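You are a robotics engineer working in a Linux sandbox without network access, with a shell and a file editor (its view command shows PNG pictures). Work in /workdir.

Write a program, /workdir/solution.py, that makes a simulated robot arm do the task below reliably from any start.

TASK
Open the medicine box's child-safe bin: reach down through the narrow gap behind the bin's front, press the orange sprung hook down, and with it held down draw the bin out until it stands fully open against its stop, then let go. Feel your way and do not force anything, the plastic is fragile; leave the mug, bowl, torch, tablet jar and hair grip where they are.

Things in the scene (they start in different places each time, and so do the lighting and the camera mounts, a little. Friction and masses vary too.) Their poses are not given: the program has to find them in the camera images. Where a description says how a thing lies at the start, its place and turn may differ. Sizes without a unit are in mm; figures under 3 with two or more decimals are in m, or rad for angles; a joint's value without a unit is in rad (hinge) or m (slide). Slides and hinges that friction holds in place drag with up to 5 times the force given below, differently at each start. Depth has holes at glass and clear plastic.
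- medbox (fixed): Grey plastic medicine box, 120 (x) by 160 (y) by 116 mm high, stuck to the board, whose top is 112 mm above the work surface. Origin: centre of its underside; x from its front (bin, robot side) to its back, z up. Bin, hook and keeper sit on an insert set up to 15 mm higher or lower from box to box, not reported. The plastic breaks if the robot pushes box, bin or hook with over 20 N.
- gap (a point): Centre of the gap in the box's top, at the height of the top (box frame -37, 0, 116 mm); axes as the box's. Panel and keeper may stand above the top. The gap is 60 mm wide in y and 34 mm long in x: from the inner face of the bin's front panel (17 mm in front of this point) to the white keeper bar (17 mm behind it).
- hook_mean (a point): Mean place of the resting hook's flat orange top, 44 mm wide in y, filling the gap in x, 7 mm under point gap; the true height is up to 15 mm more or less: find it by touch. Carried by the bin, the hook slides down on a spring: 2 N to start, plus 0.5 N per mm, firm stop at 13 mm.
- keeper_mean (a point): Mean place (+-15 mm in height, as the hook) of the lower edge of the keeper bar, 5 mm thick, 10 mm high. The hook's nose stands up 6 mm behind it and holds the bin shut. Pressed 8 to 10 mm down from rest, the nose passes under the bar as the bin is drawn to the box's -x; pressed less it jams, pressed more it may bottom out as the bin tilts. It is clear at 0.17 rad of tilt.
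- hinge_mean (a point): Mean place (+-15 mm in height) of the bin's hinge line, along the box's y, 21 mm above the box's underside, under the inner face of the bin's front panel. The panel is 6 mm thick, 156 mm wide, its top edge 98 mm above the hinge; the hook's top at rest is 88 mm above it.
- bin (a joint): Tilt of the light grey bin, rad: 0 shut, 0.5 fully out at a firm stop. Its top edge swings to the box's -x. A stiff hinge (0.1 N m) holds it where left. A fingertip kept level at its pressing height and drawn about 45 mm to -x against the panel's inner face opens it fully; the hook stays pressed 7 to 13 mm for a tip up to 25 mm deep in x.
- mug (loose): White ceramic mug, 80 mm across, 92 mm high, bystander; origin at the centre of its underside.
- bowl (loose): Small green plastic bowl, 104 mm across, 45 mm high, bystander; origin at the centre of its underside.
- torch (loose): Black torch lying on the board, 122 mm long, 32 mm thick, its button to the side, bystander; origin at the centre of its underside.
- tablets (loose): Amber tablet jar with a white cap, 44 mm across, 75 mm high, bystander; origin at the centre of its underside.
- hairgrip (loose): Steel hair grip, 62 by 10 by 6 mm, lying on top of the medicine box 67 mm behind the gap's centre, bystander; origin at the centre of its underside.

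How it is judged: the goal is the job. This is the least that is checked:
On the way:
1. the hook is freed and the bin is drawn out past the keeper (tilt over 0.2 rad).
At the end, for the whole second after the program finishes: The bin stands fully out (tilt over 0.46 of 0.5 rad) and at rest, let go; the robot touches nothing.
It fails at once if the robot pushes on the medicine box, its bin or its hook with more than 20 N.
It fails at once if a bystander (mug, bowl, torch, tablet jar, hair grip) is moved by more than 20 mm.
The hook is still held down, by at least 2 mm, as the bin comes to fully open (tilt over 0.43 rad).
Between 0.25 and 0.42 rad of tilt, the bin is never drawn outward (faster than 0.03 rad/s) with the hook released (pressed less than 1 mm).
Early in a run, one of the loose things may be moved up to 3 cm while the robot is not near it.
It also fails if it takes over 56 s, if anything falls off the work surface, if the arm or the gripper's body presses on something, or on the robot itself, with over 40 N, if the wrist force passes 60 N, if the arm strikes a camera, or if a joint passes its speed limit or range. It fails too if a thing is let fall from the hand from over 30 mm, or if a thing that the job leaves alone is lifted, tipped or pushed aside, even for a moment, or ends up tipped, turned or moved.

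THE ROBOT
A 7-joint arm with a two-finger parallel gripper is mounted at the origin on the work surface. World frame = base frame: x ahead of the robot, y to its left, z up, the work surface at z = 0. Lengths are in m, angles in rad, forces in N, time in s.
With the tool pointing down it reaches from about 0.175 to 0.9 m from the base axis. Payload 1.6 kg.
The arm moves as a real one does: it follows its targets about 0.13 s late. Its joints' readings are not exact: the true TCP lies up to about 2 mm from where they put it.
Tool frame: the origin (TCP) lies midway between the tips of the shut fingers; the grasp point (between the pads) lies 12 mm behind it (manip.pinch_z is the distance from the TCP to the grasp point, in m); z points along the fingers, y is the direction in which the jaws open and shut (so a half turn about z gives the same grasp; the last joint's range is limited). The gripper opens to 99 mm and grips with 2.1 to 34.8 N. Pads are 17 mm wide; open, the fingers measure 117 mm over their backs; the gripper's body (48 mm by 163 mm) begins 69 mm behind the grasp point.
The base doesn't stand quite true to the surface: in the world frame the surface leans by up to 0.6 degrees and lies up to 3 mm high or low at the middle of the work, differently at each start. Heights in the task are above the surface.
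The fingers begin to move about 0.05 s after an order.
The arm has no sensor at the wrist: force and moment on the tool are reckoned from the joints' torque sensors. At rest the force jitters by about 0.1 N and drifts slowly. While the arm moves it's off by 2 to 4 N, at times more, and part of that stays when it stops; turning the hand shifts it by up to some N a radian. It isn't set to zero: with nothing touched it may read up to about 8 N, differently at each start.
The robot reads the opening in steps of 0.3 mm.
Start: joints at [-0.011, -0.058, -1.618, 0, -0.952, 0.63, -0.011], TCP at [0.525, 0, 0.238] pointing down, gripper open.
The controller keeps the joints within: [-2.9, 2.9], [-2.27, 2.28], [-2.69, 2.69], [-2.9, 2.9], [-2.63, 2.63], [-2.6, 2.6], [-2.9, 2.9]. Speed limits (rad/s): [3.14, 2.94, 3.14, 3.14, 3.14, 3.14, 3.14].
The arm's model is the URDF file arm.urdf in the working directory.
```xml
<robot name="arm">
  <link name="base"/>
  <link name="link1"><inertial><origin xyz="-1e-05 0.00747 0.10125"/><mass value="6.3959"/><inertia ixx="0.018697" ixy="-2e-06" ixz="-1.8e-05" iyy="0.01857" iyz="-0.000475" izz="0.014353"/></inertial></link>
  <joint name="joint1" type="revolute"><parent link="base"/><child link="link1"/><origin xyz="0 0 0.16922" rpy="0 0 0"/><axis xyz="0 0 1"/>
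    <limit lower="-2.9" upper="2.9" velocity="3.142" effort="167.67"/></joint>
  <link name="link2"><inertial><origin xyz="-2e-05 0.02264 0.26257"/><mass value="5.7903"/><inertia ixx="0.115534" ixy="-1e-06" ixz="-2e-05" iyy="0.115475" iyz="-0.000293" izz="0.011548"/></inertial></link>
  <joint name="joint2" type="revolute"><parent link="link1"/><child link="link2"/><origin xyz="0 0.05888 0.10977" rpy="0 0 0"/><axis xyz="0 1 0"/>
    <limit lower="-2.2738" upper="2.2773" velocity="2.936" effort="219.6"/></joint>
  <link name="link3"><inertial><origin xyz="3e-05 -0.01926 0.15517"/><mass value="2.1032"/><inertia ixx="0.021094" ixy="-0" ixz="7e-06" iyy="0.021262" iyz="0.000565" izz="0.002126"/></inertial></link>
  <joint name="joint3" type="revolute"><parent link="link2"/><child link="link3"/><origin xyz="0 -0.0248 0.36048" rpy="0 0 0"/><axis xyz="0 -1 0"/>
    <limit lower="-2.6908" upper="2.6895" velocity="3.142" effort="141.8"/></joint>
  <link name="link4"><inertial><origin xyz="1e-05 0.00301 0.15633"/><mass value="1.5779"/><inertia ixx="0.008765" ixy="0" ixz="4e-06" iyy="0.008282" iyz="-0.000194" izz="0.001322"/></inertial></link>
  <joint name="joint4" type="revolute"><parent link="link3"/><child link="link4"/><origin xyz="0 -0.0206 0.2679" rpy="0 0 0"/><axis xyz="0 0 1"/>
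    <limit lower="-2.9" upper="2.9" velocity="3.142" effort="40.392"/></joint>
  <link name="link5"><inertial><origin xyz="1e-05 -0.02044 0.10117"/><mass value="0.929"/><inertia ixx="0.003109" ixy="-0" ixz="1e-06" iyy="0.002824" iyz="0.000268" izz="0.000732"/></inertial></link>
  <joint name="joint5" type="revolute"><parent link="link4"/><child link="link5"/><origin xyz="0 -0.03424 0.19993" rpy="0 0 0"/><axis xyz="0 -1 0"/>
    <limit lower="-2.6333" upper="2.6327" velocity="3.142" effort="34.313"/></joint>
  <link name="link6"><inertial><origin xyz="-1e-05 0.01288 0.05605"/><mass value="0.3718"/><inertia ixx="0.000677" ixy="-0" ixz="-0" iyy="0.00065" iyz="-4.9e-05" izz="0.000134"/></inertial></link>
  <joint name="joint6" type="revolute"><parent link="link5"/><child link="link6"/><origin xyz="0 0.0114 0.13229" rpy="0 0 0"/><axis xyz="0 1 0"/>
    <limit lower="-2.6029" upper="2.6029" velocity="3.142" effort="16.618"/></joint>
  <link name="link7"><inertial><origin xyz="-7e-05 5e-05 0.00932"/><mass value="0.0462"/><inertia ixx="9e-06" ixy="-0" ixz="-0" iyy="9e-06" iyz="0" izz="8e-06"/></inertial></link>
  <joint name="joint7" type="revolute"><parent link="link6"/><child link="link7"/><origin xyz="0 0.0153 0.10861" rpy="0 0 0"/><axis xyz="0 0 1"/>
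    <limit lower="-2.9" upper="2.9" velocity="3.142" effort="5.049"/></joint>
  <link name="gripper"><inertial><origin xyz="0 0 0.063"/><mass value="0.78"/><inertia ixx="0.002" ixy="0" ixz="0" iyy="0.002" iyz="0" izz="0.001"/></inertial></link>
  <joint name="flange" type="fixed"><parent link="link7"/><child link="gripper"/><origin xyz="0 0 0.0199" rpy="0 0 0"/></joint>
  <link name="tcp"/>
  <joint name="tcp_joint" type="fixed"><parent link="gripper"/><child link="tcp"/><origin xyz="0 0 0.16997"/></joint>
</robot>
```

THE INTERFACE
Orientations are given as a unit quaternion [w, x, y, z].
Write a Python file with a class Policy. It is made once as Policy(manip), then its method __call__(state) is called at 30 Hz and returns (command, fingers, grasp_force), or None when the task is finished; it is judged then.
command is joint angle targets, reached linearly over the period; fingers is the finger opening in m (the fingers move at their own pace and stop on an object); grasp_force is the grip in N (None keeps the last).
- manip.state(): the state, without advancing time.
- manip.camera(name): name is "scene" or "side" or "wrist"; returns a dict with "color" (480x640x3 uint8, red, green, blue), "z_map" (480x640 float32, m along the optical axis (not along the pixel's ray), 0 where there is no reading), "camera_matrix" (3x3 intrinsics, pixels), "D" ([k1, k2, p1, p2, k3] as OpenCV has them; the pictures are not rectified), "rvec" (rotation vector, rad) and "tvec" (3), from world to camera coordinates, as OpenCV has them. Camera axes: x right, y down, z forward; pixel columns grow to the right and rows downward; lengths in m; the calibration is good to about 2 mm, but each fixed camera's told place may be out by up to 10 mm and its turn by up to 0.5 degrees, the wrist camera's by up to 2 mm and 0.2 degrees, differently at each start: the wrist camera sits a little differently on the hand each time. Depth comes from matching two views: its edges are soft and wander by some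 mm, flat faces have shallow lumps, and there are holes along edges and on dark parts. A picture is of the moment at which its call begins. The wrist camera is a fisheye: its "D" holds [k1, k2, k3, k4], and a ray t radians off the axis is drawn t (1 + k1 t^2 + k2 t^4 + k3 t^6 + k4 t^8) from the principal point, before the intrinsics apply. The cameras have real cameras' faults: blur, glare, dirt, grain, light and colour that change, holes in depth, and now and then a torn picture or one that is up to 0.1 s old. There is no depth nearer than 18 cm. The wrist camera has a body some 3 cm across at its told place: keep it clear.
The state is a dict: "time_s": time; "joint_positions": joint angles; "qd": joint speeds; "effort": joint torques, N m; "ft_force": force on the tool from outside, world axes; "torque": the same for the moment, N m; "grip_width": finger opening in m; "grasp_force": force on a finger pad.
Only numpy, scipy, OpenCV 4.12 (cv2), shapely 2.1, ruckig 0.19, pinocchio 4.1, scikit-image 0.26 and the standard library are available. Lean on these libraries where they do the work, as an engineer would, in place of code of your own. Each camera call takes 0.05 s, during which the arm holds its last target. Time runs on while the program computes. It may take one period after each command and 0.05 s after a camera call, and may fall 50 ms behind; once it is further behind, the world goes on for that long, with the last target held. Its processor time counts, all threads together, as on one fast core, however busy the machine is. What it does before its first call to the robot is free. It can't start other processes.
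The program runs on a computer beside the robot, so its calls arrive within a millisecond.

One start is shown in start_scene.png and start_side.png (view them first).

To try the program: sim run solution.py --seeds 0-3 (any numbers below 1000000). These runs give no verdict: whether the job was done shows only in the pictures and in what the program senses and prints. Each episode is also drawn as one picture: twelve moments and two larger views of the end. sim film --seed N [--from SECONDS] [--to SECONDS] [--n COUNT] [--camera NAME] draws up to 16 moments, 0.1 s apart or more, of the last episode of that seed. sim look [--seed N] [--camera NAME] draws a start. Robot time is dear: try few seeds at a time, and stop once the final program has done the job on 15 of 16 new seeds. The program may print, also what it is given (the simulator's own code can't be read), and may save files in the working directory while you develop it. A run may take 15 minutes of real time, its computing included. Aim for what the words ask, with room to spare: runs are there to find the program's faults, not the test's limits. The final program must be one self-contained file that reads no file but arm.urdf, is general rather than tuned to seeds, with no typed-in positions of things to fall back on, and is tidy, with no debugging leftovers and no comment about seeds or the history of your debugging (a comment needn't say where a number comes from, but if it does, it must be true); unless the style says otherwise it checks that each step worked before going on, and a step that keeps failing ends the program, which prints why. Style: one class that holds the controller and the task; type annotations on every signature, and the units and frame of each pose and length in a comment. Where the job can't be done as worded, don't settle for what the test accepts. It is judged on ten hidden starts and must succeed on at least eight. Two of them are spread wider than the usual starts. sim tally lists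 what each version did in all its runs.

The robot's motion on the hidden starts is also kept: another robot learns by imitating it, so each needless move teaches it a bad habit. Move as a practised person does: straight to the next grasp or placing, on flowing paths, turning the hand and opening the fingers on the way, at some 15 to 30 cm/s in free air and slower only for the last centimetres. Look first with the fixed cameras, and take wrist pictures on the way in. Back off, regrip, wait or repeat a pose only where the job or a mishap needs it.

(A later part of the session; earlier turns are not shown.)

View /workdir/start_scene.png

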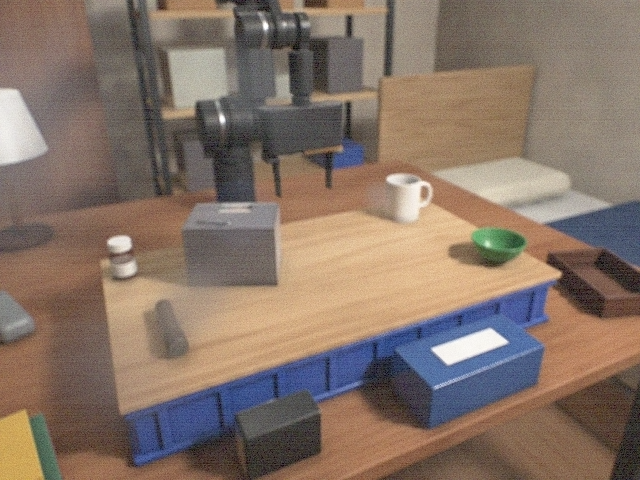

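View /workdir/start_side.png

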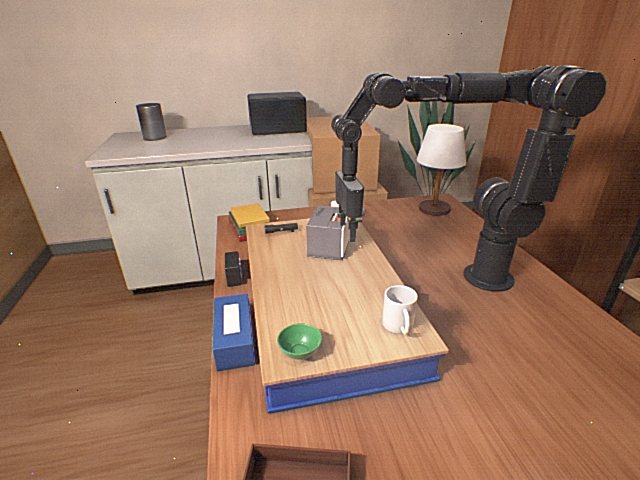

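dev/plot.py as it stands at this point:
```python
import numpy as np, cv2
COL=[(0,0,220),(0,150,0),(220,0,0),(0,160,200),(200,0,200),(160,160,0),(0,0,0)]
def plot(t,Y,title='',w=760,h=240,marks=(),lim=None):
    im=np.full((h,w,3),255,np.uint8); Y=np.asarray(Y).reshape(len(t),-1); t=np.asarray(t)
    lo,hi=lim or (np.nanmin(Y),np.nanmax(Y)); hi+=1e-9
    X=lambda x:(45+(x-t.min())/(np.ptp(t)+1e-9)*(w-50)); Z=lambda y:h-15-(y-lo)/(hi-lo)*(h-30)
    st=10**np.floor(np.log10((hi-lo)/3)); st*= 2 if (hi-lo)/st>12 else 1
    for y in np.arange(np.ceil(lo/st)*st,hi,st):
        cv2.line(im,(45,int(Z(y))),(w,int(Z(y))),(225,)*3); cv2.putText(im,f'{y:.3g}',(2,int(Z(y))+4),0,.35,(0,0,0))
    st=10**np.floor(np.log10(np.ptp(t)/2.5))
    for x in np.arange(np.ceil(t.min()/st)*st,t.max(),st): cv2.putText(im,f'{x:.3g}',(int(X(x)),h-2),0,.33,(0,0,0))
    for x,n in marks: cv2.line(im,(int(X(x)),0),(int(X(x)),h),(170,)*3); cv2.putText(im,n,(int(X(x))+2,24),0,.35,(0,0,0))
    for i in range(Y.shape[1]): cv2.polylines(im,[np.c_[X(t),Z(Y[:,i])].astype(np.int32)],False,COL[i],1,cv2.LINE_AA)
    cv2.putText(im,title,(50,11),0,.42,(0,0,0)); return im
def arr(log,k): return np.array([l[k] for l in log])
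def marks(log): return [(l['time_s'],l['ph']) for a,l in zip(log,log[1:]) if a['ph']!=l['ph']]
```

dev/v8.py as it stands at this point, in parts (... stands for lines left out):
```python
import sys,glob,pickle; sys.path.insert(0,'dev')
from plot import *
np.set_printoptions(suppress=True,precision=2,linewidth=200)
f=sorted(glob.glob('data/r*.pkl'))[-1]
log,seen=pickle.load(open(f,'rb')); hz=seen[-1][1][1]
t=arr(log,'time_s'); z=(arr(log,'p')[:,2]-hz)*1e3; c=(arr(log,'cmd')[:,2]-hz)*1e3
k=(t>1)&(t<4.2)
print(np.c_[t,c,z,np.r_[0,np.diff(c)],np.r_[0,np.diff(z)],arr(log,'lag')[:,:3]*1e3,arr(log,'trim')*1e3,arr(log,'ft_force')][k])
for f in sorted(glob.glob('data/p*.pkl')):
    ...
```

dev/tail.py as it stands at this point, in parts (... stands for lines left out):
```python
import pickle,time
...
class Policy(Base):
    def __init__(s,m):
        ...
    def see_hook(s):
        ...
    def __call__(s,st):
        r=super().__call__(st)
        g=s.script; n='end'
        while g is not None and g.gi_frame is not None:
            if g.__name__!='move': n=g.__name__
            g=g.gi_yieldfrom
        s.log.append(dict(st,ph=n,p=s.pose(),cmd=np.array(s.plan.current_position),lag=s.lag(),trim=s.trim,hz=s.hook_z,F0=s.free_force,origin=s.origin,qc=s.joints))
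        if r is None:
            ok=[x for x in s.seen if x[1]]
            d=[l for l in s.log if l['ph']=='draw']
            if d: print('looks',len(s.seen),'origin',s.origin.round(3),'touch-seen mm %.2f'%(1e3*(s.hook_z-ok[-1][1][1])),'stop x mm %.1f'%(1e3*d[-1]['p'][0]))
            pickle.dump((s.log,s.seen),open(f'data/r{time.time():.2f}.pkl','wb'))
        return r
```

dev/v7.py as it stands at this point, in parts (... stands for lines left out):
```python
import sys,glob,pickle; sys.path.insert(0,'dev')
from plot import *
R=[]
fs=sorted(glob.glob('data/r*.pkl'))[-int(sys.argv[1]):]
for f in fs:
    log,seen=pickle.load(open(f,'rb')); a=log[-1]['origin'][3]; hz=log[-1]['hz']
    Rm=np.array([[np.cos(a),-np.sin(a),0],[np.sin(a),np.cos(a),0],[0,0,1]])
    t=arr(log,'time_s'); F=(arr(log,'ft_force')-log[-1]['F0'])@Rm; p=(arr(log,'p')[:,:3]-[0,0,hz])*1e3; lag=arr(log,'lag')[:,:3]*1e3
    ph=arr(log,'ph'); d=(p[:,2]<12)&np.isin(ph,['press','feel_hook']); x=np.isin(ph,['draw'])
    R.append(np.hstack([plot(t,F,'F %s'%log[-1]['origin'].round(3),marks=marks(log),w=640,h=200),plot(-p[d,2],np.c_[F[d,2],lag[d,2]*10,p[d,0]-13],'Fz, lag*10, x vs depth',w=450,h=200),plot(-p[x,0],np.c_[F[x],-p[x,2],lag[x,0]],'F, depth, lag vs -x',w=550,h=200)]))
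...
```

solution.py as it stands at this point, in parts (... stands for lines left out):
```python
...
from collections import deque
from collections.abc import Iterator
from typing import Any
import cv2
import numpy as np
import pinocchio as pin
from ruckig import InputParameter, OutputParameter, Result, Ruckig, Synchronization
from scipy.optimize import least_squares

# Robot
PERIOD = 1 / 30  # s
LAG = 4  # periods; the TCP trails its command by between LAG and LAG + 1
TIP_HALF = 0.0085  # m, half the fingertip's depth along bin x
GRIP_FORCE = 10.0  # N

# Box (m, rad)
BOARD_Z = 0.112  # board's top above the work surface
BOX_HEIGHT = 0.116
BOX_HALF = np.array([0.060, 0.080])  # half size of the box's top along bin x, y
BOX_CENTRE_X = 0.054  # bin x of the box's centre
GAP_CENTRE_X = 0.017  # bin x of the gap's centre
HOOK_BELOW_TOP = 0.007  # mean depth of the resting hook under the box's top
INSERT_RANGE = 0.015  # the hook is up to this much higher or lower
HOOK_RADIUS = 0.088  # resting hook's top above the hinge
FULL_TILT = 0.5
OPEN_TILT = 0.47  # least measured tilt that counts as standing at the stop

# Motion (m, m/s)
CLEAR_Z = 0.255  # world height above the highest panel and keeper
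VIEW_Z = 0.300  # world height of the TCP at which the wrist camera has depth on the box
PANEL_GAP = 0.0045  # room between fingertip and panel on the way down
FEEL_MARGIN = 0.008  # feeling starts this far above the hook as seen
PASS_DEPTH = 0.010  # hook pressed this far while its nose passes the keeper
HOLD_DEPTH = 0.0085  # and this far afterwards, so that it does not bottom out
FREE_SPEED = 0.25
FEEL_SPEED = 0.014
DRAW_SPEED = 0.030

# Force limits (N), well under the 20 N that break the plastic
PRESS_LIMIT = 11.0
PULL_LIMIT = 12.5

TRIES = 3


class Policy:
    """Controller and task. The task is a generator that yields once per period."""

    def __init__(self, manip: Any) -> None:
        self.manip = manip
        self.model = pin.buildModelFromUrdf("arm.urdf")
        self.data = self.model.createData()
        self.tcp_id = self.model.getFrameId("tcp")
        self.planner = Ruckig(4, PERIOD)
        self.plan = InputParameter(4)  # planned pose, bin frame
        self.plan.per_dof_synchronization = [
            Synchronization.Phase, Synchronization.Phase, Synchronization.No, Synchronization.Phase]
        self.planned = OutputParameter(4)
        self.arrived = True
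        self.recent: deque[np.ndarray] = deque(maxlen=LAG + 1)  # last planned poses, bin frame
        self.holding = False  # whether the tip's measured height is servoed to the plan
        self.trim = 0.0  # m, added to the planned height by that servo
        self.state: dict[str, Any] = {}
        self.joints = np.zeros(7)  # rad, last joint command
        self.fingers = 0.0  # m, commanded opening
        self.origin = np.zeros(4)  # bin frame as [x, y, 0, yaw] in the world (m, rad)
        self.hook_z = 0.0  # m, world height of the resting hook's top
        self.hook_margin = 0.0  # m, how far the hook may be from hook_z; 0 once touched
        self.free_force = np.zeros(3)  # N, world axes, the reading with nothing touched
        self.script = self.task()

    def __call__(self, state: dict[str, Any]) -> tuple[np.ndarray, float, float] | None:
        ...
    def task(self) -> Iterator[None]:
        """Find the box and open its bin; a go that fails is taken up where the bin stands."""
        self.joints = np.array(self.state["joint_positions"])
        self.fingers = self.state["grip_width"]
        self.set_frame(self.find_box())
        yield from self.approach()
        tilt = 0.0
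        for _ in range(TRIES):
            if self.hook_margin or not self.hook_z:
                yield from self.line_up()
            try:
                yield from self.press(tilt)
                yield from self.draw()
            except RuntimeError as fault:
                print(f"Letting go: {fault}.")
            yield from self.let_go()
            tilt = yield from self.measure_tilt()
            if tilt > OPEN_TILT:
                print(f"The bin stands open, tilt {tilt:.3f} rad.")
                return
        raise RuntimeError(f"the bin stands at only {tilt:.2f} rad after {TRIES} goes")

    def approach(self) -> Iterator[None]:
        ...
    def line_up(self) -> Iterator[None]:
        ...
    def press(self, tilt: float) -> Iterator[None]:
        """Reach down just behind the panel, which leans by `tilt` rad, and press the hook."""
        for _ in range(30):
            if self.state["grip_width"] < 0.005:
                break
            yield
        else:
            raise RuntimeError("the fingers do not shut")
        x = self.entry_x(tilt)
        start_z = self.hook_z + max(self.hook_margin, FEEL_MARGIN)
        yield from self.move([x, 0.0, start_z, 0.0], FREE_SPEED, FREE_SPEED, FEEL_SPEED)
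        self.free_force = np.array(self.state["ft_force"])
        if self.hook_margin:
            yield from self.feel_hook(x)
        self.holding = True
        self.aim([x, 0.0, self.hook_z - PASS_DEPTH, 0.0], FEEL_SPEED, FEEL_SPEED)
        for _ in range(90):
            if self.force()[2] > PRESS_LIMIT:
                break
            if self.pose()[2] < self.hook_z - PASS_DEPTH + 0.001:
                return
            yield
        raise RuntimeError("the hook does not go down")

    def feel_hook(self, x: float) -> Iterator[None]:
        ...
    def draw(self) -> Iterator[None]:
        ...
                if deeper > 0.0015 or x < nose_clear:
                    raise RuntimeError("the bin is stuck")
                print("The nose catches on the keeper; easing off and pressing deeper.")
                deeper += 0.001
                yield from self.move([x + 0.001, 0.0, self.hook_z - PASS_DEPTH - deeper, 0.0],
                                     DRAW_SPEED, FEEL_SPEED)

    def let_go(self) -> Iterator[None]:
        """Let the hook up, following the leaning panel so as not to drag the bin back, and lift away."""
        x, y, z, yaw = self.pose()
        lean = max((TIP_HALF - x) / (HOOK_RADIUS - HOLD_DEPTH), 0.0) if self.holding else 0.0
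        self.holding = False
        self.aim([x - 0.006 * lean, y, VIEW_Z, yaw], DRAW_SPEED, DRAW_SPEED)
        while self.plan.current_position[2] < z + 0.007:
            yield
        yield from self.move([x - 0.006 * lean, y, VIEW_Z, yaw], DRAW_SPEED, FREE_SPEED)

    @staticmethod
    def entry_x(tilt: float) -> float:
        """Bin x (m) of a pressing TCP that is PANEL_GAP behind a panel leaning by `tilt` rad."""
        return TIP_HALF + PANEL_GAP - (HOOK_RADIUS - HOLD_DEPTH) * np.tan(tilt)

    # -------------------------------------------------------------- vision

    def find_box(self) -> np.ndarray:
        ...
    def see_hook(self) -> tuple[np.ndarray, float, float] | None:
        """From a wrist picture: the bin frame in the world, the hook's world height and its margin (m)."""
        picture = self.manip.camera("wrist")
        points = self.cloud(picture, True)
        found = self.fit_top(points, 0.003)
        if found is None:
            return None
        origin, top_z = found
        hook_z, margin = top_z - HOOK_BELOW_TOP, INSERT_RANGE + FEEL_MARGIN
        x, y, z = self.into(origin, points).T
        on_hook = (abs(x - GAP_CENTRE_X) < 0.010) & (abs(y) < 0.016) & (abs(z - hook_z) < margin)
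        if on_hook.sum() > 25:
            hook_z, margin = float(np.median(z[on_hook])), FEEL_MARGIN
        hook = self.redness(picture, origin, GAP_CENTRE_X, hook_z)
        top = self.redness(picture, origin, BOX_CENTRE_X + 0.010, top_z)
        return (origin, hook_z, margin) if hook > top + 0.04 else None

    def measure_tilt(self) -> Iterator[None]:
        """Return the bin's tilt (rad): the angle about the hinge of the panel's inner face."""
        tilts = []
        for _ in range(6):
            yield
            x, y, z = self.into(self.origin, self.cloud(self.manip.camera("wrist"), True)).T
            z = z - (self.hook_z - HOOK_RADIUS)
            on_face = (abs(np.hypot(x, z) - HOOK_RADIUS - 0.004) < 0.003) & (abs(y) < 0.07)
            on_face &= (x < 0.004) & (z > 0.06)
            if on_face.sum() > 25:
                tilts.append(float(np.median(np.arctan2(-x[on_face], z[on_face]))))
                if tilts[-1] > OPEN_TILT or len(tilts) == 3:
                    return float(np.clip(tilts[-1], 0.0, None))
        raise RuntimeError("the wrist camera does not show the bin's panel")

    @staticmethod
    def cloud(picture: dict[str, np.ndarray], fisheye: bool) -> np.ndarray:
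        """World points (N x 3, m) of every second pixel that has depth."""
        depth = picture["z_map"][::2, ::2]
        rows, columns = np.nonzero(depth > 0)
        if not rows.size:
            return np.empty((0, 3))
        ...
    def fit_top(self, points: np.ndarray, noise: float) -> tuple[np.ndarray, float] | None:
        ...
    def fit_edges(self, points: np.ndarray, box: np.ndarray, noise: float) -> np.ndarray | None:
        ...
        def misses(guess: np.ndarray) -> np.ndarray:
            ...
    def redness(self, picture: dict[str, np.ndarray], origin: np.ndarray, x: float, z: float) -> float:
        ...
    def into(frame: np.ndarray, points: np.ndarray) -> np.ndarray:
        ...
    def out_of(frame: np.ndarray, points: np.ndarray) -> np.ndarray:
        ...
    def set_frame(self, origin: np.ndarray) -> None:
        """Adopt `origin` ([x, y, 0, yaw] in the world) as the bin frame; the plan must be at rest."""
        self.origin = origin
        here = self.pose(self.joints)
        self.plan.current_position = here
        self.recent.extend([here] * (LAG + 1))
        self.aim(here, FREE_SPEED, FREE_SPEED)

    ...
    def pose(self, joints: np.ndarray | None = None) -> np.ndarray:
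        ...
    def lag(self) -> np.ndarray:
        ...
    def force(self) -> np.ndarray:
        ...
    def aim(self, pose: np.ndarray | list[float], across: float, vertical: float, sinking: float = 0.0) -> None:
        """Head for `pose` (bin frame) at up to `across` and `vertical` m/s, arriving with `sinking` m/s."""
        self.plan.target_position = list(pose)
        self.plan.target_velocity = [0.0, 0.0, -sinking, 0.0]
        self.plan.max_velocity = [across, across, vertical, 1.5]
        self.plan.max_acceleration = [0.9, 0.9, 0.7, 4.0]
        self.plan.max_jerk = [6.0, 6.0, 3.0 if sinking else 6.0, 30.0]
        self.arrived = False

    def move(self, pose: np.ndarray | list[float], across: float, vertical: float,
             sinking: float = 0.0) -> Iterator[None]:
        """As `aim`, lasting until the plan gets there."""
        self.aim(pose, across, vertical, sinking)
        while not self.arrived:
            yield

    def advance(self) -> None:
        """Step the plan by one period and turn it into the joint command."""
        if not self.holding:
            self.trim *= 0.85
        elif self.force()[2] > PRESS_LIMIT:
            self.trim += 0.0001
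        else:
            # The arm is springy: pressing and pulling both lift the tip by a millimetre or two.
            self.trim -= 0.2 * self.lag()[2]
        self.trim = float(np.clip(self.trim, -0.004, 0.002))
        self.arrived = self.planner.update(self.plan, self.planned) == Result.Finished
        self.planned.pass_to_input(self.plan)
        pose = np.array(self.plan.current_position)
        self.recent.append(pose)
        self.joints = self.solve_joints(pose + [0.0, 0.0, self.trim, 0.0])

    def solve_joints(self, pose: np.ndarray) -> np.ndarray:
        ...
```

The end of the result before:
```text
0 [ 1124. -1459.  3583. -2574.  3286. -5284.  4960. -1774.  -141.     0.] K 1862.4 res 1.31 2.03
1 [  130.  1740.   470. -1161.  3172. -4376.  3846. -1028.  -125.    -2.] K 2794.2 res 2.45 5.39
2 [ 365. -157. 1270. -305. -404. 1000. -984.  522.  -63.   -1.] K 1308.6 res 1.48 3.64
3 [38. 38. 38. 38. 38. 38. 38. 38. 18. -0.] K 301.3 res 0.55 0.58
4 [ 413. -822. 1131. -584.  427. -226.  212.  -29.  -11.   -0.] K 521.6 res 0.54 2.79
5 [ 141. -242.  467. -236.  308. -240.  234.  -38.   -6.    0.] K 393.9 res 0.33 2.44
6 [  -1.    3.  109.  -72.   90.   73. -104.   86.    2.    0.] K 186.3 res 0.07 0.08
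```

```bash
cd /workdir; cat > dev/id2.py <<'E'
import sys,glob,pickle; sys.path.insert(0,'dev')
from plot import *
import pinocchio as pin
from scipy.optimize import least_squares
from scipy.signal import lfilter
np.set_printoptions(suppress=True,precision=3,linewidth=200,threshold=10000)
m=pin.buildModelFromUrdf('arm.urdf'); d=m.createData(); fid=m.getFrameId('tcp')
D=[]
for f in sorted(glob.glob('data/[rp]*.pkl')):
    log,_=pickle.load(open(f,'rb')); q=arr(log,'joint_positions'); qc=arr(log,'qc'); t=arr(log,'time_s')
    tau=arr(log,'effort')-np.array([pin.computeGeneralizedGravity(m,d,x).copy() for x in q])
    tt=np.r_[0,np.c_[t[1:]-1/30+1e-6,t[1:]].ravel()]; cc=np.vstack([qc[:1],np.stack([np.vstack([qc[:1],qc[:-2]]),qc[:-1]],1).reshape(-1,7)])
    D.append((t,q,tau,tt,cc))
h=1/120
def sim(x,j):
    K,Dd,dl,T,Ki,Im=x; r=[]
    for t,q,tau,tt,cc in D:
        g=np.arange(0,t[-1],h); u=np.interp(g-dl,tt,cc[:,j])-cc[0,j]; a=np.exp(-h/T); ref=lfilter([1-a],[1,-a],u)+cc[0,j]
        e=ref-np.interp(g,t,q[:,j]); I=np.zeros(len(g)); s=0
        for i,v in enumerate((e*K*Ki*h).tolist()): s=min(max(s+v,-Im),Im); I[i]=s
        y=np.interp(t,g,K*e+K*Dd*np.gradient(e,h)+I); rr=y-tau[:,j]; r.append(rr-np.median(rr))
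    return np.concatenate(r)
Ks=[]
for j,K in zip((0,1,2,4,5),(1900,2800,1300,520,390)):
    r=least_squares(sim,[K,.03,.1,.04,3,K/1000],args=(j,),x_scale=[K,.03,.03,.03,3,K/1000],loss='soft_l1',f_scale=K/4000,bounds=([0,-1,0,.002,0,0],np.inf),max_nfev=40); print(j,r.x,np.std(r.fun)); Ks.append(r.x[0])
K=np.array([Ks[0],Ks[1],Ks[2],Ks[3],Ks[3],Ks[4],200])
for t,q,*_ in D:
    J=pin.computeFrameJacobian(m,d,q[100],fid,pin.LOCAL_WORLD_ALIGNED)[:3]; print((J/K@J.T*1e3).ravel())
E
python3 dev/id2.py; sed -i 's/linewidth=200/linewidth=200,threshold=99999/' dev/v8.py; python3 dev/v8.py | head -75
```

```text
0 [1595.719    0.132    0.047    0.071    4.032    1.154] 0.914396262050047
1 [2164.115    0.051    0.022    0.102    0.895    2.944] 2.273320810357252
2 [978.081   0.106   0.03    0.09    4.743   1.983] 1.5390287892005903
4 [459.418   0.027   0.043   0.075   2.041   0.528] 0.5407713439508856
5 [366.071   0.019   0.044   0.077   2.574   0.281] 0.3418130522242442
[ 0.757 -0.048  0.302 -0.048  0.568 -0.076  0.302 -0.076  0.472]
[ 0.759 -0.032  0.286 -0.032  0.498 -0.039  0.286 -0.039  0.403]
[ 0.761 -0.006  0.309 -0.006  0.562 -0.013  0.309 -0.013  0.479]
[ 0.767 -0.034  0.305 -0.034  0.494 -0.042  0.305 -0.042  0.407]
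[ 0.783 -0.001  0.334 -0.001  0.545 -0.003  0.334 -0.003  0.47 ]
[ 0.775 -0.054  0.317 -0.054  0.564 -0.08   0.317 -0.08   0.468]
[[  1.02  80.78  81.68   0.    -0.26  -4.51   8.03   0.9    0.     1.99   1.    -2.37]
 [  1.05  80.78  81.42   0.    -0.26  -4.08   7.15   0.64   0.     2.13   0.96  -2.98]
 [  1.08  80.78  81.16   0.    -0.25  -3.53   6.06   0.38   0.     1.5    0.23  -2.53]
 [  1.12  80.78  80.91   0.    -0.25  -2.93   4.88   0.13   0.     1.75   0.79  -3.54]
 [  1.15  80.78  80.66   0.    -0.25  -2.3    3.72  -0.12   0.     2.55   0.26  -3.  ]
 [  1.18  80.78  80.42   0.    -0.24  -1.7    2.63  -0.36   0.     2.35   1.27  -2.21]
 [  1.22  80.78  80.24   0.    -0.18  -1.21   1.69  -0.54   0.     3.59   0.97  -2.62]
 [  1.25  80.78  80.15  -0.    -0.09  -0.97   1.23  -0.63   0.     2.92   0.07  -2.08]
 [  1.33  80.76  80.38  -0.02   0.23  -0.5    0.28  -0.4    0.     2.3    0.72  -1.09]
 [  1.42  80.63  80.84  -0.13   0.46  -0.44   0.29   0.07   0.     2.33   1.42  -1.73]
 [  1.45  80.28  81.01  -0.35   0.17  -0.41   0.29   0.23   0.     2.54   1.29  -1.58]
 [  1.48  79.59  81.14  -0.69   0.13  -0.36   0.27   0.37   0.     2.49   1.19  -1.67]
 [  1.52  78.46  81.22  -1.13   0.09  -0.28   0.2    0.53   0.     2.58   1.31  -1.57]
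 [  1.55  76.78  81.28  -1.69   0.05  -0.16   0.1    0.82   0.     2.56   1.17  -1.56]
 [  1.58  74.43  81.18  -2.35  -0.09  -0.03   0.03   1.25   0.     2.66   1.35  -1.31]
 [  1.62  71.35  80.76  -3.07  -0.43   0.21  -0.01   1.73   0.     3.     1.14  -1.33]
 [  1.65  67.65  79.86  -3.71  -0.9    0.45  -0.02   2.24   0.     4.01   1.7   -1.93]
 [  1.68  63.42  78.39  -4.23  -1.46   0.61  -0.03   2.79   0.     2.65   1.93  -1.71]
 [  1.72  58.78  76.31  -4.64  -2.08   0.69  -0.04   3.42   0.     2.58   1.55  -2.14]
 [  1.75  53.84  73.6   -4.94  -2.71   0.7   -0.04   4.1    0.     3.12   1.96  -3.07]
 [  1.78  48.72  70.27  -5.13  -3.33   0.65  -0.04   4.73   0.     2.53   1.64  -1.72]
 [  1.82  43.51  66.33  -5.2   -3.94   0.55  -0.05   5.23   0.     3.31   0.8   -2.12]
 [  1.85  38.34  61.85  -5.17  -4.48   0.41  -0.05   5.54   0.     2.71   0.78  -1.92]
 [  1.88  33.32  56.96  -5.03  -4.89   0.25  -0.06   5.68   0.     2.34   1.53  -2.87]
 [  1.92  28.55  51.77  -4.77  -5.19   0.08  -0.06   5.65   0.     3.     1.46  -2.69]
 [  1.95  24.15  46.43  -4.4   -5.34  -0.09  -0.07   5.5    0.     2.92   2.51  -2.82]
 [  1.98  20.22  41.07  -3.92  -5.36  -0.25  -0.08   5.24   0.     3.22   2.23  -2.87]
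 [  2.02  16.89  35.82  -3.33  -5.25  -0.39  -0.09   4.89   0.     1.1    2.21  -2.99]
 [  2.05  14.24  30.81  -2.65  -5.01  -0.51  -0.1    4.46   0.     2.64   1.52  -3.26]
 [  2.08  12.23  26.15  -2.01  -4.66  -0.61  -0.11   3.96   0.     1.3    1.15  -3.33]
 [  2.12  10.74  21.94  -1.48  -4.2   -0.69  -0.11   3.39   0.     1.03   1.37  -3.91]
 [  2.15   9.68  18.3   -1.06  -3.64  -0.76  -0.12   2.74   0.     1.58   2.2   -4.17]
 [  2.18   8.93  15.29  -0.76  -3.01  -0.78  -0.12   2.06   0.     2.14   1.9   -3.34]
 [  2.22   8.36  12.93  -0.56  -2.36  -0.75  -0.12   1.44   0.     0.62   1.9   -3.53]
 [  2.25   7.89  11.2   -0.47  -1.73  -0.64  -0.12   0.98   0.     0.61   1.7   -2.81]
 [  2.28   7.42  10.    -0.47  -1.2   -0.47  -0.12   0.7    0.     0.31   2.34  -2.58]
 [  2.32   6.96   9.23  -0.47  -0.77  -0.26  -0.11   0.59   0.     0.74   2.    -2.42]
 [  2.35   6.49   8.74  -0.47  -0.5   -0.06  -0.08   0.61   0.     1.09   1.45  -3.05]
 [  2.38   6.02   8.37  -0.47  -0.37   0.11  -0.02   0.71   0.     0.72   1.67  -3.29]
 [  2.42   5.56   8.05  -0.47  -0.32   0.25   0.02   0.86   0.     0.74   1.57  -3.2 ]
 [  2.45   5.09   7.74  -0.47  -0.32   0.35   0.04   1.01   0.     0.84   1.74  -2.87]
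 [  2.48   4.62   7.39  -0.47  -0.34   0.4    0.05   1.14   0.     1.08   1.37  -3.24]
 [  2.52   4.16   7.    -0.47  -0.39   0.41   0.05   1.21   0.     1.34   1.18  -3.15]
 [  2.55   3.69   6.56  -0.47  -0.45   0.38   0.05   1.23   0.     1.45   1.19  -2.95]
 [  2.58   3.22   6.05  -0.47  -0.5    0.34   0.04   1.2    0.     2.05   1.4   -2.71]
 [  2.62   2.76   5.52  -0.47  -0.53   0.29   0.04   1.13   0.     2.1    1.45  -2.71]
 [  2.65   2.29   4.97  -0.47  -0.55   0.24   0.04   1.04   0.     2.4    1.17  -2.94]
 [  2.68   1.82   4.4   -0.47  -0.57   0.19   0.04   0.94   0.     2.05   1.15  -2.96]
 [  2.72   1.36   3.84  -0.47  -0.56   0.15   0.04   0.85   0.     1.82   1.37  -3.31]
 [  2.75   0.89   3.29  -0.47  -0.55   0.12   0.04   0.77   0.     1.71   0.87  -2.96]
 [  2.78   0.42   2.75  -0.47  -0.54   0.09   0.04   0.7    0.     1.89   1.28  -3.25]
 [  2.82  -0.04   2.23  -0.47  -0.52   0.07   0.03   0.64   0.     1.82   0.94  -2.74]
 [  2.85  -0.51   1.73  -0.47  -0.51   0.06   0.04   0.6    0.     1.69   0.52  -2.78]
 [  2.88  -0.98   1.23  -0.47  -0.5    0.05   0.04   0.57   0.     2.     0.78  -2.71]
 [  2.92  -1.44   0.75  -0.47  -0.48   0.04   0.04   0.56   0.     2.25   1.06  -2.69]
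 [  2.95  -1.91   0.27  -0.47  -0.48   0.04   0.04   0.54   0.     2.56   1.15  -2.16]
 [  2.98  -2.38  -0.21  -0.47  -0.48   0.03   0.03   0.53   0.     2.45   1.45  -2.49]
 [  3.02  -2.84  -0.67  -0.47  -0.47   0.03   0.04   0.54   0.     2.33   1.3   -1.65]
 [  3.05  -3.31  -1.05  -0.47  -0.37   0.07   0.04   0.63   0.     3.05   1.63  -1.06]
 [  3.08  -3.78  -1.38  -0.47  -0.33   0.08   0.04   0.76   0.     3.15   1.69  -0.8 ]
 [  3.12  -4.24  -1.73  -0.47  -0.35   0.09   0.04   0.88   0.     2.96   1.68  -0.76]
 [  3.15  -4.71  -2.12  -0.47  -0.39   0.09   0.04   0.95   0.     2.7    1.09  -0.78]
 [  3.18  -5.14  -2.54  -0.43  -0.42   0.1    0.04   1.    -0.11   2.64   1.04  -0.2 ]
 [  3.22  -5.35  -3.    -0.21  -0.46   0.1    0.04   1.01  -0.22   2.57   1.2    0.34]
 [  3.25  -5.25  -3.48   0.1   -0.48   0.1    0.04   1.    -0.32   2.57   1.07   1.03]
 [  3.28  -5.02  -3.97   0.23  -0.5    0.12   0.04   0.95  -0.42   2.24   1.47   1.46]
 [  3.32  -4.79  -4.46   0.23  -0.48   0.24   0.04   0.79  -0.52   2.21   1.38   1.47]
 [  3.35  -4.55  -4.94   0.23  -0.48   0.64   0.04   0.36  -0.58   2.73   1.06   1.71]
 [  3.38  -4.32  -5.31   0.23  -0.38   1.34   0.04  -0.18  -0.57   3.73   0.78   1.92]
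 [  3.42  -4.09  -5.49   0.23  -0.18   2.18   0.05  -0.59  -0.5    4.48   0.44   1.69]
 [  3.45  -3.85  -5.42   0.23   0.07   3.03   0.06  -0.75  -0.4    5.52  -0.03   1.99]
 [  3.48  -3.62  -5.12   0.23   0.3    3.75   0.06  -0.68  -0.31   5.58   0.35   2.19]
 [  3.52  -3.39  -4.69   0.23   0.43   3.98   0.03  -0.48  -0.26   5.29   0.65   1.71]
 [  3.55  -3.15  -4.28   0.23   0.41   4.03   0.01  -0.31  -0.24   6.35   0.7   -0.71]
 [  3.58  -2.92  -3.88   0.23   0.4    4.19   0.02  -0.14  -0.26   7.08   0.24  -1.66]
Exception ignored on flushing sys.stdout:
BrokenPipeError: [Errno 32] Broken pipe
```

```bash
cd /workdir; python3 - <<'E'
s=open('solution.py').read()
def rep(a,b):
    global s
    assert s.count(a)==1,a
    s=s.replace(a,b)
def between(a,b,new):
    global s
    i=s.index(a); j=s.index(b,i); s=s[:i]+new+s[j:]
rep("""TIP_HALF =""","""PULL_LIFT = 0.35  # the springy arm rises this many m per m that a pull holds its tip back
TIP_HALF =""")
rep("""FEEL_MARGIN = 0.008  # feeling starts this far above the hook as seen
""","""SIGHT_MARGIN = 0.0045  # the hook is felt for this far above and below where it is seen
RUN_UP = 0.0035  # steady sinking before that, in which the arm settles from braking
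""")
rep("""DRAW_SPEED = 0.030
""","""LATCH_SPEED = 0.018
DRAW_SPEED = 0.032
""")
rep("""PULL_LIMIT = 12.5
""","""PULL_LIMIT = 15.0  # on the whole force, pressing included
PULL_GAIN = 0.003  # m/s of drawing speed allowed per N left under PULL_LIMIT
""")
rep("""        self.plan.per_dof_synchronization = [
            Synchronization.Phase, Synchronization.Phase, Synchronization.No, Synchronization.Phase]
""","")
rep("""        self.trim = 0.0  # m, added to the planned height by that servo
""","""        self.sag = 0.0  # m, that servo's integral part
        self.trim = 0.0  # m, its whole correction to the planned height
""")
rep("""        self.hook_margin = 0.0  # m, how far the hook may be from hook_z; 0 once touched
""","""        self.hook_margin = 0.0  # m, how far from hook_z it may be until touched
        self.touched = False
""")
rep("if self.hook_margin or not self.hook_z:","if not self.touched:")
between("        start_z = self.hook_z + max","    def let_go",'''        start_z = self.hook_z + self.hook_margin + RUN_UP
        yield from self.move([x, 0.0, start_z, 0.0], FREE_SPEED, FREE_SPEED, FEEL_SPEED)
        self.free_force = np.array(self.state["ft_force"])
        if not self.touched:
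            yield from self.feel_hook(x)
        self.holding = True
        self.aim([x, 0.0, self.hook_z - PASS_DEPTH, 0.0], FEEL_SPEED, FEEL_SPEED)
        for _ in range(90):
            if self.force()[2] > PRESS_LIMIT:
                break
            if self.pose()[2] < self.hook_z - PASS_DEPTH + 0.001:
                return
            yield
        raise RuntimeError("the hook does not go down")

    def feel_hook(self, x: float) -> Iterator[None]:
        """Sink steadily at bin x `x` (m) until a few mm into the hook, and set hook_z.

        The force reading wanders by as much as the spring's preload, but the preload
        checks the tip sharply: the touch is where the tip slowed most abruptly.
        The force only has to confirm that a spring has been pressed since.
        """
        self.aim([x, 0.0, self.hook_z - self.hook_margin - 0.009, 0.0], FEEL_SPEED, FEEL_SPEED)
        heights, forces = [], []  # m; N, world axes
        while not self.arrived:
            heights.append(self.pose()[2])
            forces.append(self.state["ft_force"])
            if self.force()[2] > PRESS_LIMIT:
                raise RuntimeError("the fingertip met something hard")
            if len(heights) > 4:
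                speeds = np.diff(heights) / PERIOD
                in_range = abs(np.array(heights[1:-2]) - self.hook_z) < self.hook_margin
                checks = (speeds[2:] - speeds[:-2]) * in_range  # m/s lost in two periods
                touch = int(np.argmax(checks)) + 1
                before = np.mean(forces[max(touch - 4, 0):touch], axis=0)
                if (checks.max() > 0.0018 and heights[touch] - heights[-1] > 0.005
                        and forces[-1][2] - before[2] > 2.0):
                    self.hook_z, self.free_force, self.touched = heights[touch], before, True
                    return
            yield
        raise RuntimeError("the fingertip felt no hook")

    def draw(self) -> Iterator[None]:
        """Draw the bin out with the hook held down, the slower the harder it pulls, up to its stop."""
        nose_clear = self.entry_x(0.2) - PANEL_GAP  # m, bin x of the TCP, as the next two
        at_stop = self.entry_x(FULL_TILT) - PANEL_GAP
        near_stop = at_stop + 0.011
        depth = PASS_DEPTH
        track: deque[float] = deque(maxlen=20)  # m, the TCP's last bin x
        least_lag = np.inf  # m, along bin x, since coming near the stop
        while True:
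            x = self.pose()[0]
            track.append(x)
            stalled = len(track) == track.maxlen and track[0] - x < 0.001
            if x < near_stop:
                least_lag = min(least_lag, self.lag()[0])
                if stalled or self.lag()[0] - least_lag > 0.002:
                    return
                if x < at_stop - 0.008:
                    raise RuntimeError("no stop was felt")
            elif stalled:
                yield from self.move([x, 0.0, self.hook_z - depth, 0.0], DRAW_SPEED, FEEL_SPEED)
                if x < nose_clear or depth > PASS_DEPTH + 0.0025:
                    raise RuntimeError("the bin is stuck")
                print("The nose catches on the keeper: pressing deeper.")
                depth += 0.0015
                yield from self.move([x, 0.0, self.hook_z - depth, 0.0], DRAW_SPEED, FEEL_SPEED / 3)
                track.clear()
            if x < nose_clear:
                depth = HOLD_DEPTH
            speed = LATCH_SPEED if x > nose_clear else DRAW_SPEED if x > near_stop else FEEL_SPEED
            speed = np.clip(PULL_GAIN * (PULL_LIMIT - np.linalg.norm(self.force())), 0.0002, speed)
            self.aim([at_stop - 0.025, 0.0, self.hook_z - depth, 0.0], speed, FEEL_SPEED / 2)
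            yield

''')
between("        x, y, z, yaw = self.pose()\n        lean","    @staticmethod\n    def entry_x",'''        x, _, z, _ = self.pose()
        slope = max(TIP_HALF - x, 0.0) / (HOOK_RADIUS - HOLD_DEPTH)
        above = [x - 0.006 * slope, 0.0, VIEW_Z, 0.0]  # bin frame
        self.holding = False
        self.aim(above, DRAW_SPEED, DRAW_SPEED)
        while self.plan.current_position[2] < min(z, self.hook_z) + 0.007:
            yield
        yield from self.move(above, DRAW_SPEED, FREE_SPEED)

''')
rep("INSERT_RANGE + FEEL_MARGIN","INSERT_RANGE + SIGHT_MARGIN")
rep("np.median(z[on_hook])), FEEL_MARGIN","np.median(z[on_hook])), SIGHT_MARGIN")
rep("""        self.plan.current_position = here
""","""        self.plan.current_position = here
        self.plan.current_velocity = self.plan.current_acceleration = np.zeros(4)
""")
rep("""        self.plan.target_position = list(pose)
""","""        _, sideways, _, turn = abs(np.subtract(pose, self.plan.current_position))
        level = Synchronization.Phase if sideways + turn > 1e-5 else Synchronization.No
        self.plan.per_dof_synchronization = [level, level, Synchronization.No, level]
        self.plan.target_position = list(pose)
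""")
between("        if not self.holding:\n            self.trim","        self.arrived = self.planner",'''        if self.holding:  # both pressing and pulling would lift the tip by a millimetre or two
            pull, _, lift, _ = self.lag()
            self.sag += -0.0001 if self.force()[2] > PRESS_LIMIT else 0.12 * lift
            self.sag = float(np.clip(self.sag, -0.0015, 0.003))
            self.trim = -self.sag - PULL_LIFT * pull
        else:
            self.sag, self.trim = 0.0, 0.85 * self.trim
''')
open('solution.py','w').write(s)
t=open('dev/tail.py').read()
t=t.replace("        r=super().__call__(st)\n","        s.state=st; lag=s.lag() if s.recent else np.zeros(4)\n        r=super().__call__(st)\n").replace("lag=s.lag(),trim","lag=lag,trim")
open('dev/tail.py','w').write(t)
E
cat solution.py dev/tail.py > dev/logged.py; sim run dev/logged.py --seeds 0-2; python3 dev/v7.py 3
```

View /workdir/pics/a.png

```text
seed 0: ran (15.07 s)
  peaks (forces smoothed over 0.04 s; joint_speed as a share of its limit): {'wrist_N': 23.28, 'joint_speed': 0.15}
  printed:
    Letting go: the hook does not go down.
    Letting go: the hook does not go down.
    Giving up: the bin stands at only 0.32 rad after 3 goes.
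    looks 2 origin [ 0.54  -0.118  0.    -0.26 ] touch-seen mm -0.67 stop x mm -33.0
seed 1: ran (14.27 s)
  peaks (forces smoothed over 0.04 s; joint_speed as a share of its limit): {'wrist_N': 23.65, 'joint_speed': 0.23}
  printed:
    Letting go: the hook does not go down.
    Letting go: the hook does not go down.
    Giving up: the bin stands at only 0.24 rad after 3 goes.
    looks 2 origin [ 0.561 -0.01   0.     0.219] touch-seen mm -0.19 stop x mm -32.9
seed 2: ran (10.67 s)
  peaks (forces smoothed over 0.04 s; joint_speed as a share of its limit): {'wrist_N': 11.5, 'joint_speed': 0.18}
  printed:
    The bin stands open, tilt 0.482 rad.
    looks 2 origin [ 0.428 -0.045  0.    -0.021] touch-seen mm 1.18 stop x mm -32.7
seed 0 drawn, picture: /workdir/pics/film_26_0.png
seed 1 drawn, picture: /workdir/pics/film_26_1.png
seed 2 drawn, picture: /workdir/pics/film_26_2.png
3 run
```

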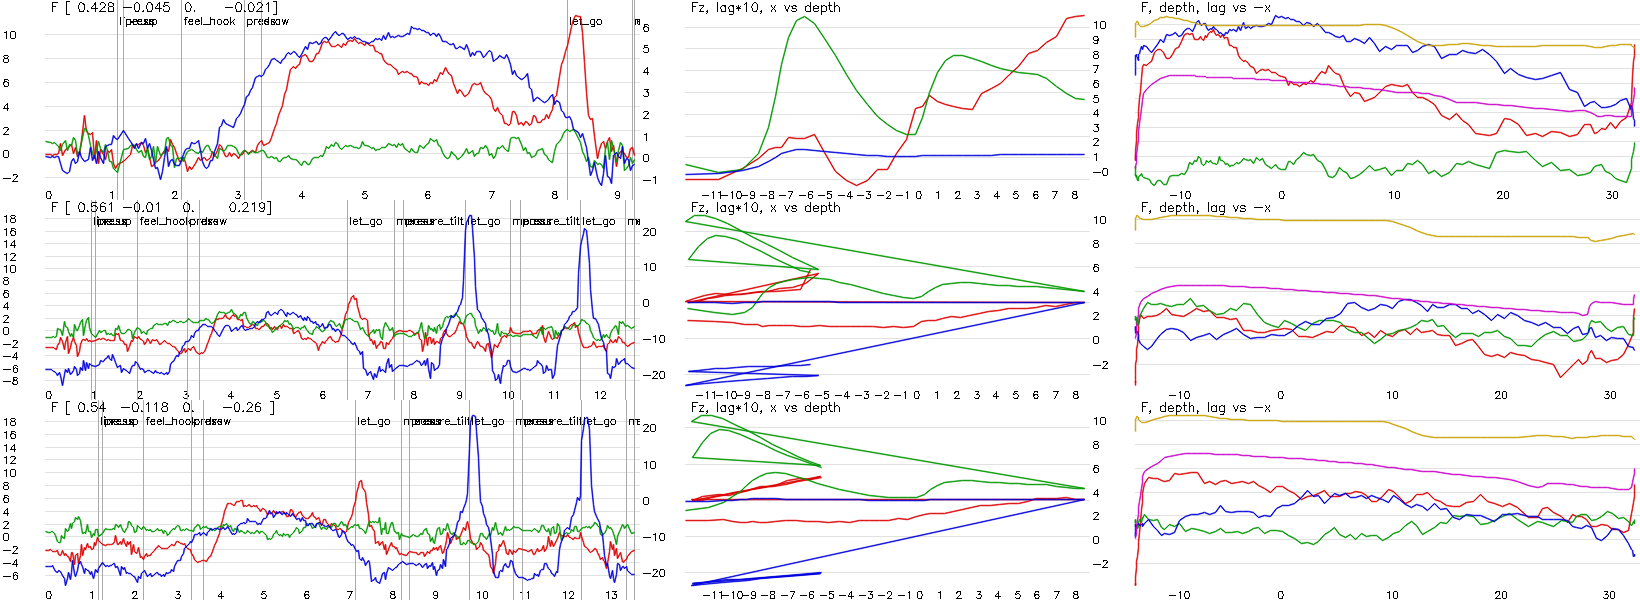

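```bash
cd /workdir; python3 - <<'E'
import glob,pickle,numpy as np
for f in sorted(glob.glob('data/r*.pkl'))[-3:]:
    log,_=pickle.load(open(f,'rb')); d=[l for l in log if l['ph']=='draw']
    print(np.round([1e3*(-l['trim']-.35*l['lag'][0]) for l in d[::5]],1))
s=open('solution.py').read()
def rep(a,b):
    global s
    assert s.count(a)==1,a
    s=s.replace(a,b)
def between(a,b,new):
    global s
    i=s.index(a); j=s.index(b,i); s=s[:i]+new+s[j:]
rep("TIP_HALF = 0.0085","TIP_HALF = 0.0105")
rep("PULL_LIFT = 0.35  # the springy arm rises this many m per m that a pull holds its tip back\n",
"PULL_STIFFNESS = 1300.0  # N per m that a level pull holds the springy arm's tip back\nPULL_LIFT = 0.35  # m that the tip rises per m held back\n")
rep("PANEL_GAP = 0.0045","PANEL_GAP = 0.004")
rep("PASS_DEPTH = 0.010 ","PASS_DEPTH = 0.0097 ")
rep("FULL_TILT = 0.5\n","CLEAR_TILT = 0.17  # the hook's nose is past the keeper\nFULL_TILT = 0.5\n")
between("PRESS_LIMIT = 11.0","TRIES = 3","""HARD_LIMIT = 5.0  # pressing force beyond the spring's that means something hard
PULL_LIMIT = 13.0
PULL_GAIN = 0.003  # m/s of drawing speed allowed per N left under PULL_LIMIT

""")
rep("HOOK_RADIUS =","HOOK_PRELOAD, HOOK_RATE = 2.0, 500.0  # N, N/m\nHOOK_RADIUS =")
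rep("""                print(f"Letting go: {fault}.")
""","""                print(f"Letting go: {fault}.")
                self.flinch()
""")
between("        self.holding = True\n","    def feel_hook",'''        self.holding = True
        z = self.hook_z - (PASS_DEPTH if tilt < CLEAR_TILT else HOLD_DEPTH)
        self.aim([x, 0.0, z, 0.0], FEEL_SPEED, FEEL_SPEED)
        for _ in range(90):
            self.check_soft(self.hook_z + 0.01 * tilt)  # a tilted hook meets the tip's edge sooner
            if self.pose()[2] < z + 0.001:
                return
            yield
        raise RuntimeError("the hook does not go down")

    def check_soft(self, top_z: float) -> None:
        """Fail if the tip is pushed up harder than by a hook that rests at world height `top_z` (m)."""
        pressed = top_z - self.pose()[2]
        spring = HOOK_PRELOAD + HOOK_RATE * pressed if pressed > 0 else 0.0
        if self.force()[2] > spring + HARD_LIMIT:
            raise RuntimeError("the fingertip met something hard")

''')
rep("""            if self.force()[2] > PRESS_LIMIT:
                raise RuntimeError("the fingertip met something hard")
""","""            self.check_soft(self.hook_z + SIGHT_MARGIN / 2 if self.hook_margin <= SIGHT_MARGIN else self.pose()[2] + 0.003)
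""".replace("self.hook_z + SIGHT_MARGIN / 2 if self.hook_margin <= SIGHT_MARGIN else self.pose()[2] + 0.003","heights[-1] + 0.003"))
rep("nose_clear = self.entry_x(0.2) - PANEL_GAP","nose_clear = self.entry_x(CLEAR_TILT) - PANEL_GAP")
rep("near_stop = at_stop + 0.011","near_stop = at_stop + 0.010")
rep("- least_lag > 0.002:","- least_lag > 0.0015:")
rep("depth > PASS_DEPTH + 0.0025","depth > PASS_DEPTH + 0.002")
rep("depth += 0.0015","depth += 0.0012")
rep("""            speed = np.clip(PULL_GAIN * (PULL_LIMIT - np.linalg.norm(self.force())), 0.0002, speed)
""","""            # The force reading drifts and the arm's give is only roughly known: take their mean.
            pull = (np.linalg.norm(self.force()[:2]) + PULL_STIFFNESS * self.lag()[0]) / 2
            speed = np.clip(PULL_GAIN * (PULL_LIMIT - pull), 0.0002, speed)
""")
rep("""- 0.004) < 0.003) & (abs(y) < 0.07)
            on_face &= (x < 0.004) & (z > 0.06)
""","""- 0.004) < 0.003) & (x < 0.003) & (z > 0.06)
            on_face &= (abs(y) > 0.028) & (abs(y) < 0.070)  # beside the hook
""")
rep("""            self.sag += -0.0001 if self.force()[2] > PRESS_LIMIT else 0.12 * lift
            self.sag = float(np.clip(self.sag, -0.0015, 0.003))
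""","""            self.sag = float(np.clip(self.sag + 0.12 * lift, -0.001, 0.0018))
""")
rep("""    def advance(self)""",'''    def flinch(self) -> None:
        """Restart the plan from where the TCP is, which at once takes the strain off."""
        self.holding, self.trim = False, 0.0
        self.joints = np.array(self.state["joint_positions"])
        self.set_frame(self.origin)

    def advance(self)''')
open('solution.py','w').write(s)
E
cat solution.py dev/tail.py > dev/logged.py; sim run dev/logged.py --seeds 0-5; python3 dev/v7.py 6
```

View /workdir/pics/a.png

```text
[ 0.4  0.5  0.4  0.4  0.3  0.  -0.2 -0.3 -0.3 -0.3 -0.3 -0.2 -0.2 -0.2
 -0.2 -0.2 -0.1 -0.1 -0.1 -0.1 -0.1 -0.1 -0.2 -0.3 -0.3 -0.3 -0.4 -0.4
 -0.4]
[ 0.4  0.5  0.4  0.4  0.2  0.  -0.  -0.   0.   0.1  0.1  0.1  0.  -0.
 -0.1 -0.1 -0.2 -0.2 -0.  -0.2]
[ 0.4  0.5  0.4  0.5  0.4  0.2 -0.  -0.1 -0.1 -0.   0.   0.1  0.1  0.1
  0.   0.  -0.  -0.1 -0.2 -0.3 -0.4 -0.4]
seed 0: ran (9.43 s)
  peaks (forces smoothed over 0.04 s; joint_speed as a share of its limit): {'wrist_N': 10.75, 'joint_speed': 0.15}
  printed:
    The bin stands open, tilt 0.477 rad.
    looks 2 origin [ 0.54  -0.118  0.    -0.266] touch-seen mm -0.66 stop x mm -33.0
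seed 1: ran (8.67 s)
  peaks (forces smoothed over 0.04 s; joint_speed as a share of its limit): {'wrist_N': 8.84, 'joint_speed': 0.22}
  printed:
    The bin stands open, tilt 0.481 rad.
    looks 2 origin [ 0.561 -0.01   0.     0.221] touch-seen mm -0.19 stop x mm -33.1
seed 2: ran (9.23 s)
  peaks (forces smoothed over 0.04 s; joint_speed as a share of its limit): {'wrist_N': 10.28, 'joint_speed': 0.18}
  printed:
    The bin stands open, tilt 0.494 rad.
    looks 2 origin [ 0.428 -0.045  0.    -0.02 ] touch-seen mm 1.18 stop x mm -32.7
seed 3: ran (9.5 s)
  peaks (forces smoothed over 0.04 s; joint_speed as a share of its limit): {'wrist_N': 11.15, 'joint_speed': 0.14}
  printed:
    The bin stands open, tilt 0.478 rad.
    looks 2 origin [0.547 0.01  0.    0.147] touch-seen mm -1.24 stop x mm -34.8
seed 4: ran (10.47 s)
  peaks (forces smoothed over 0.04 s; joint_speed as a share of its limit): {'wrist_N': 11.17, 'joint_speed': 0.24}
  printed:
    The bin stands open, tilt 0.501 rad.
    looks 2 origin [ 0.625  0.112  0.    -0.03 ] touch-seen mm 2.13 stop x mm -34.3
seed 5: ran (10.4 s)
  peaks (forces smoothed over 0.04 s; joint_speed as a share of its limit): {'wrist_N': 12.15, 'joint_speed': 0.21}
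  printed:
    The bin stands open, tilt 0.494 rad.
    looks 2 origin [ 0.633 -0.042  0.    -0.304] touch-seen mm 1.40 stop x mm -35.5
seed 0 drawn, picture: /workdir/pics/film_32_0.png
seed 1 drawn, picture: /workdir/pics/film_32_1.png
seed 2 drawn, picture: /workdir/pics/film_32_2.png
seed 3 drawn, picture: /workdir/pics/film_32_3.png
seed 4 drawn, picture: /workdir/pics/film_32_4.png
seed 5 drawn, picture: /workdir/pics/film_32_5.png
6 run
```

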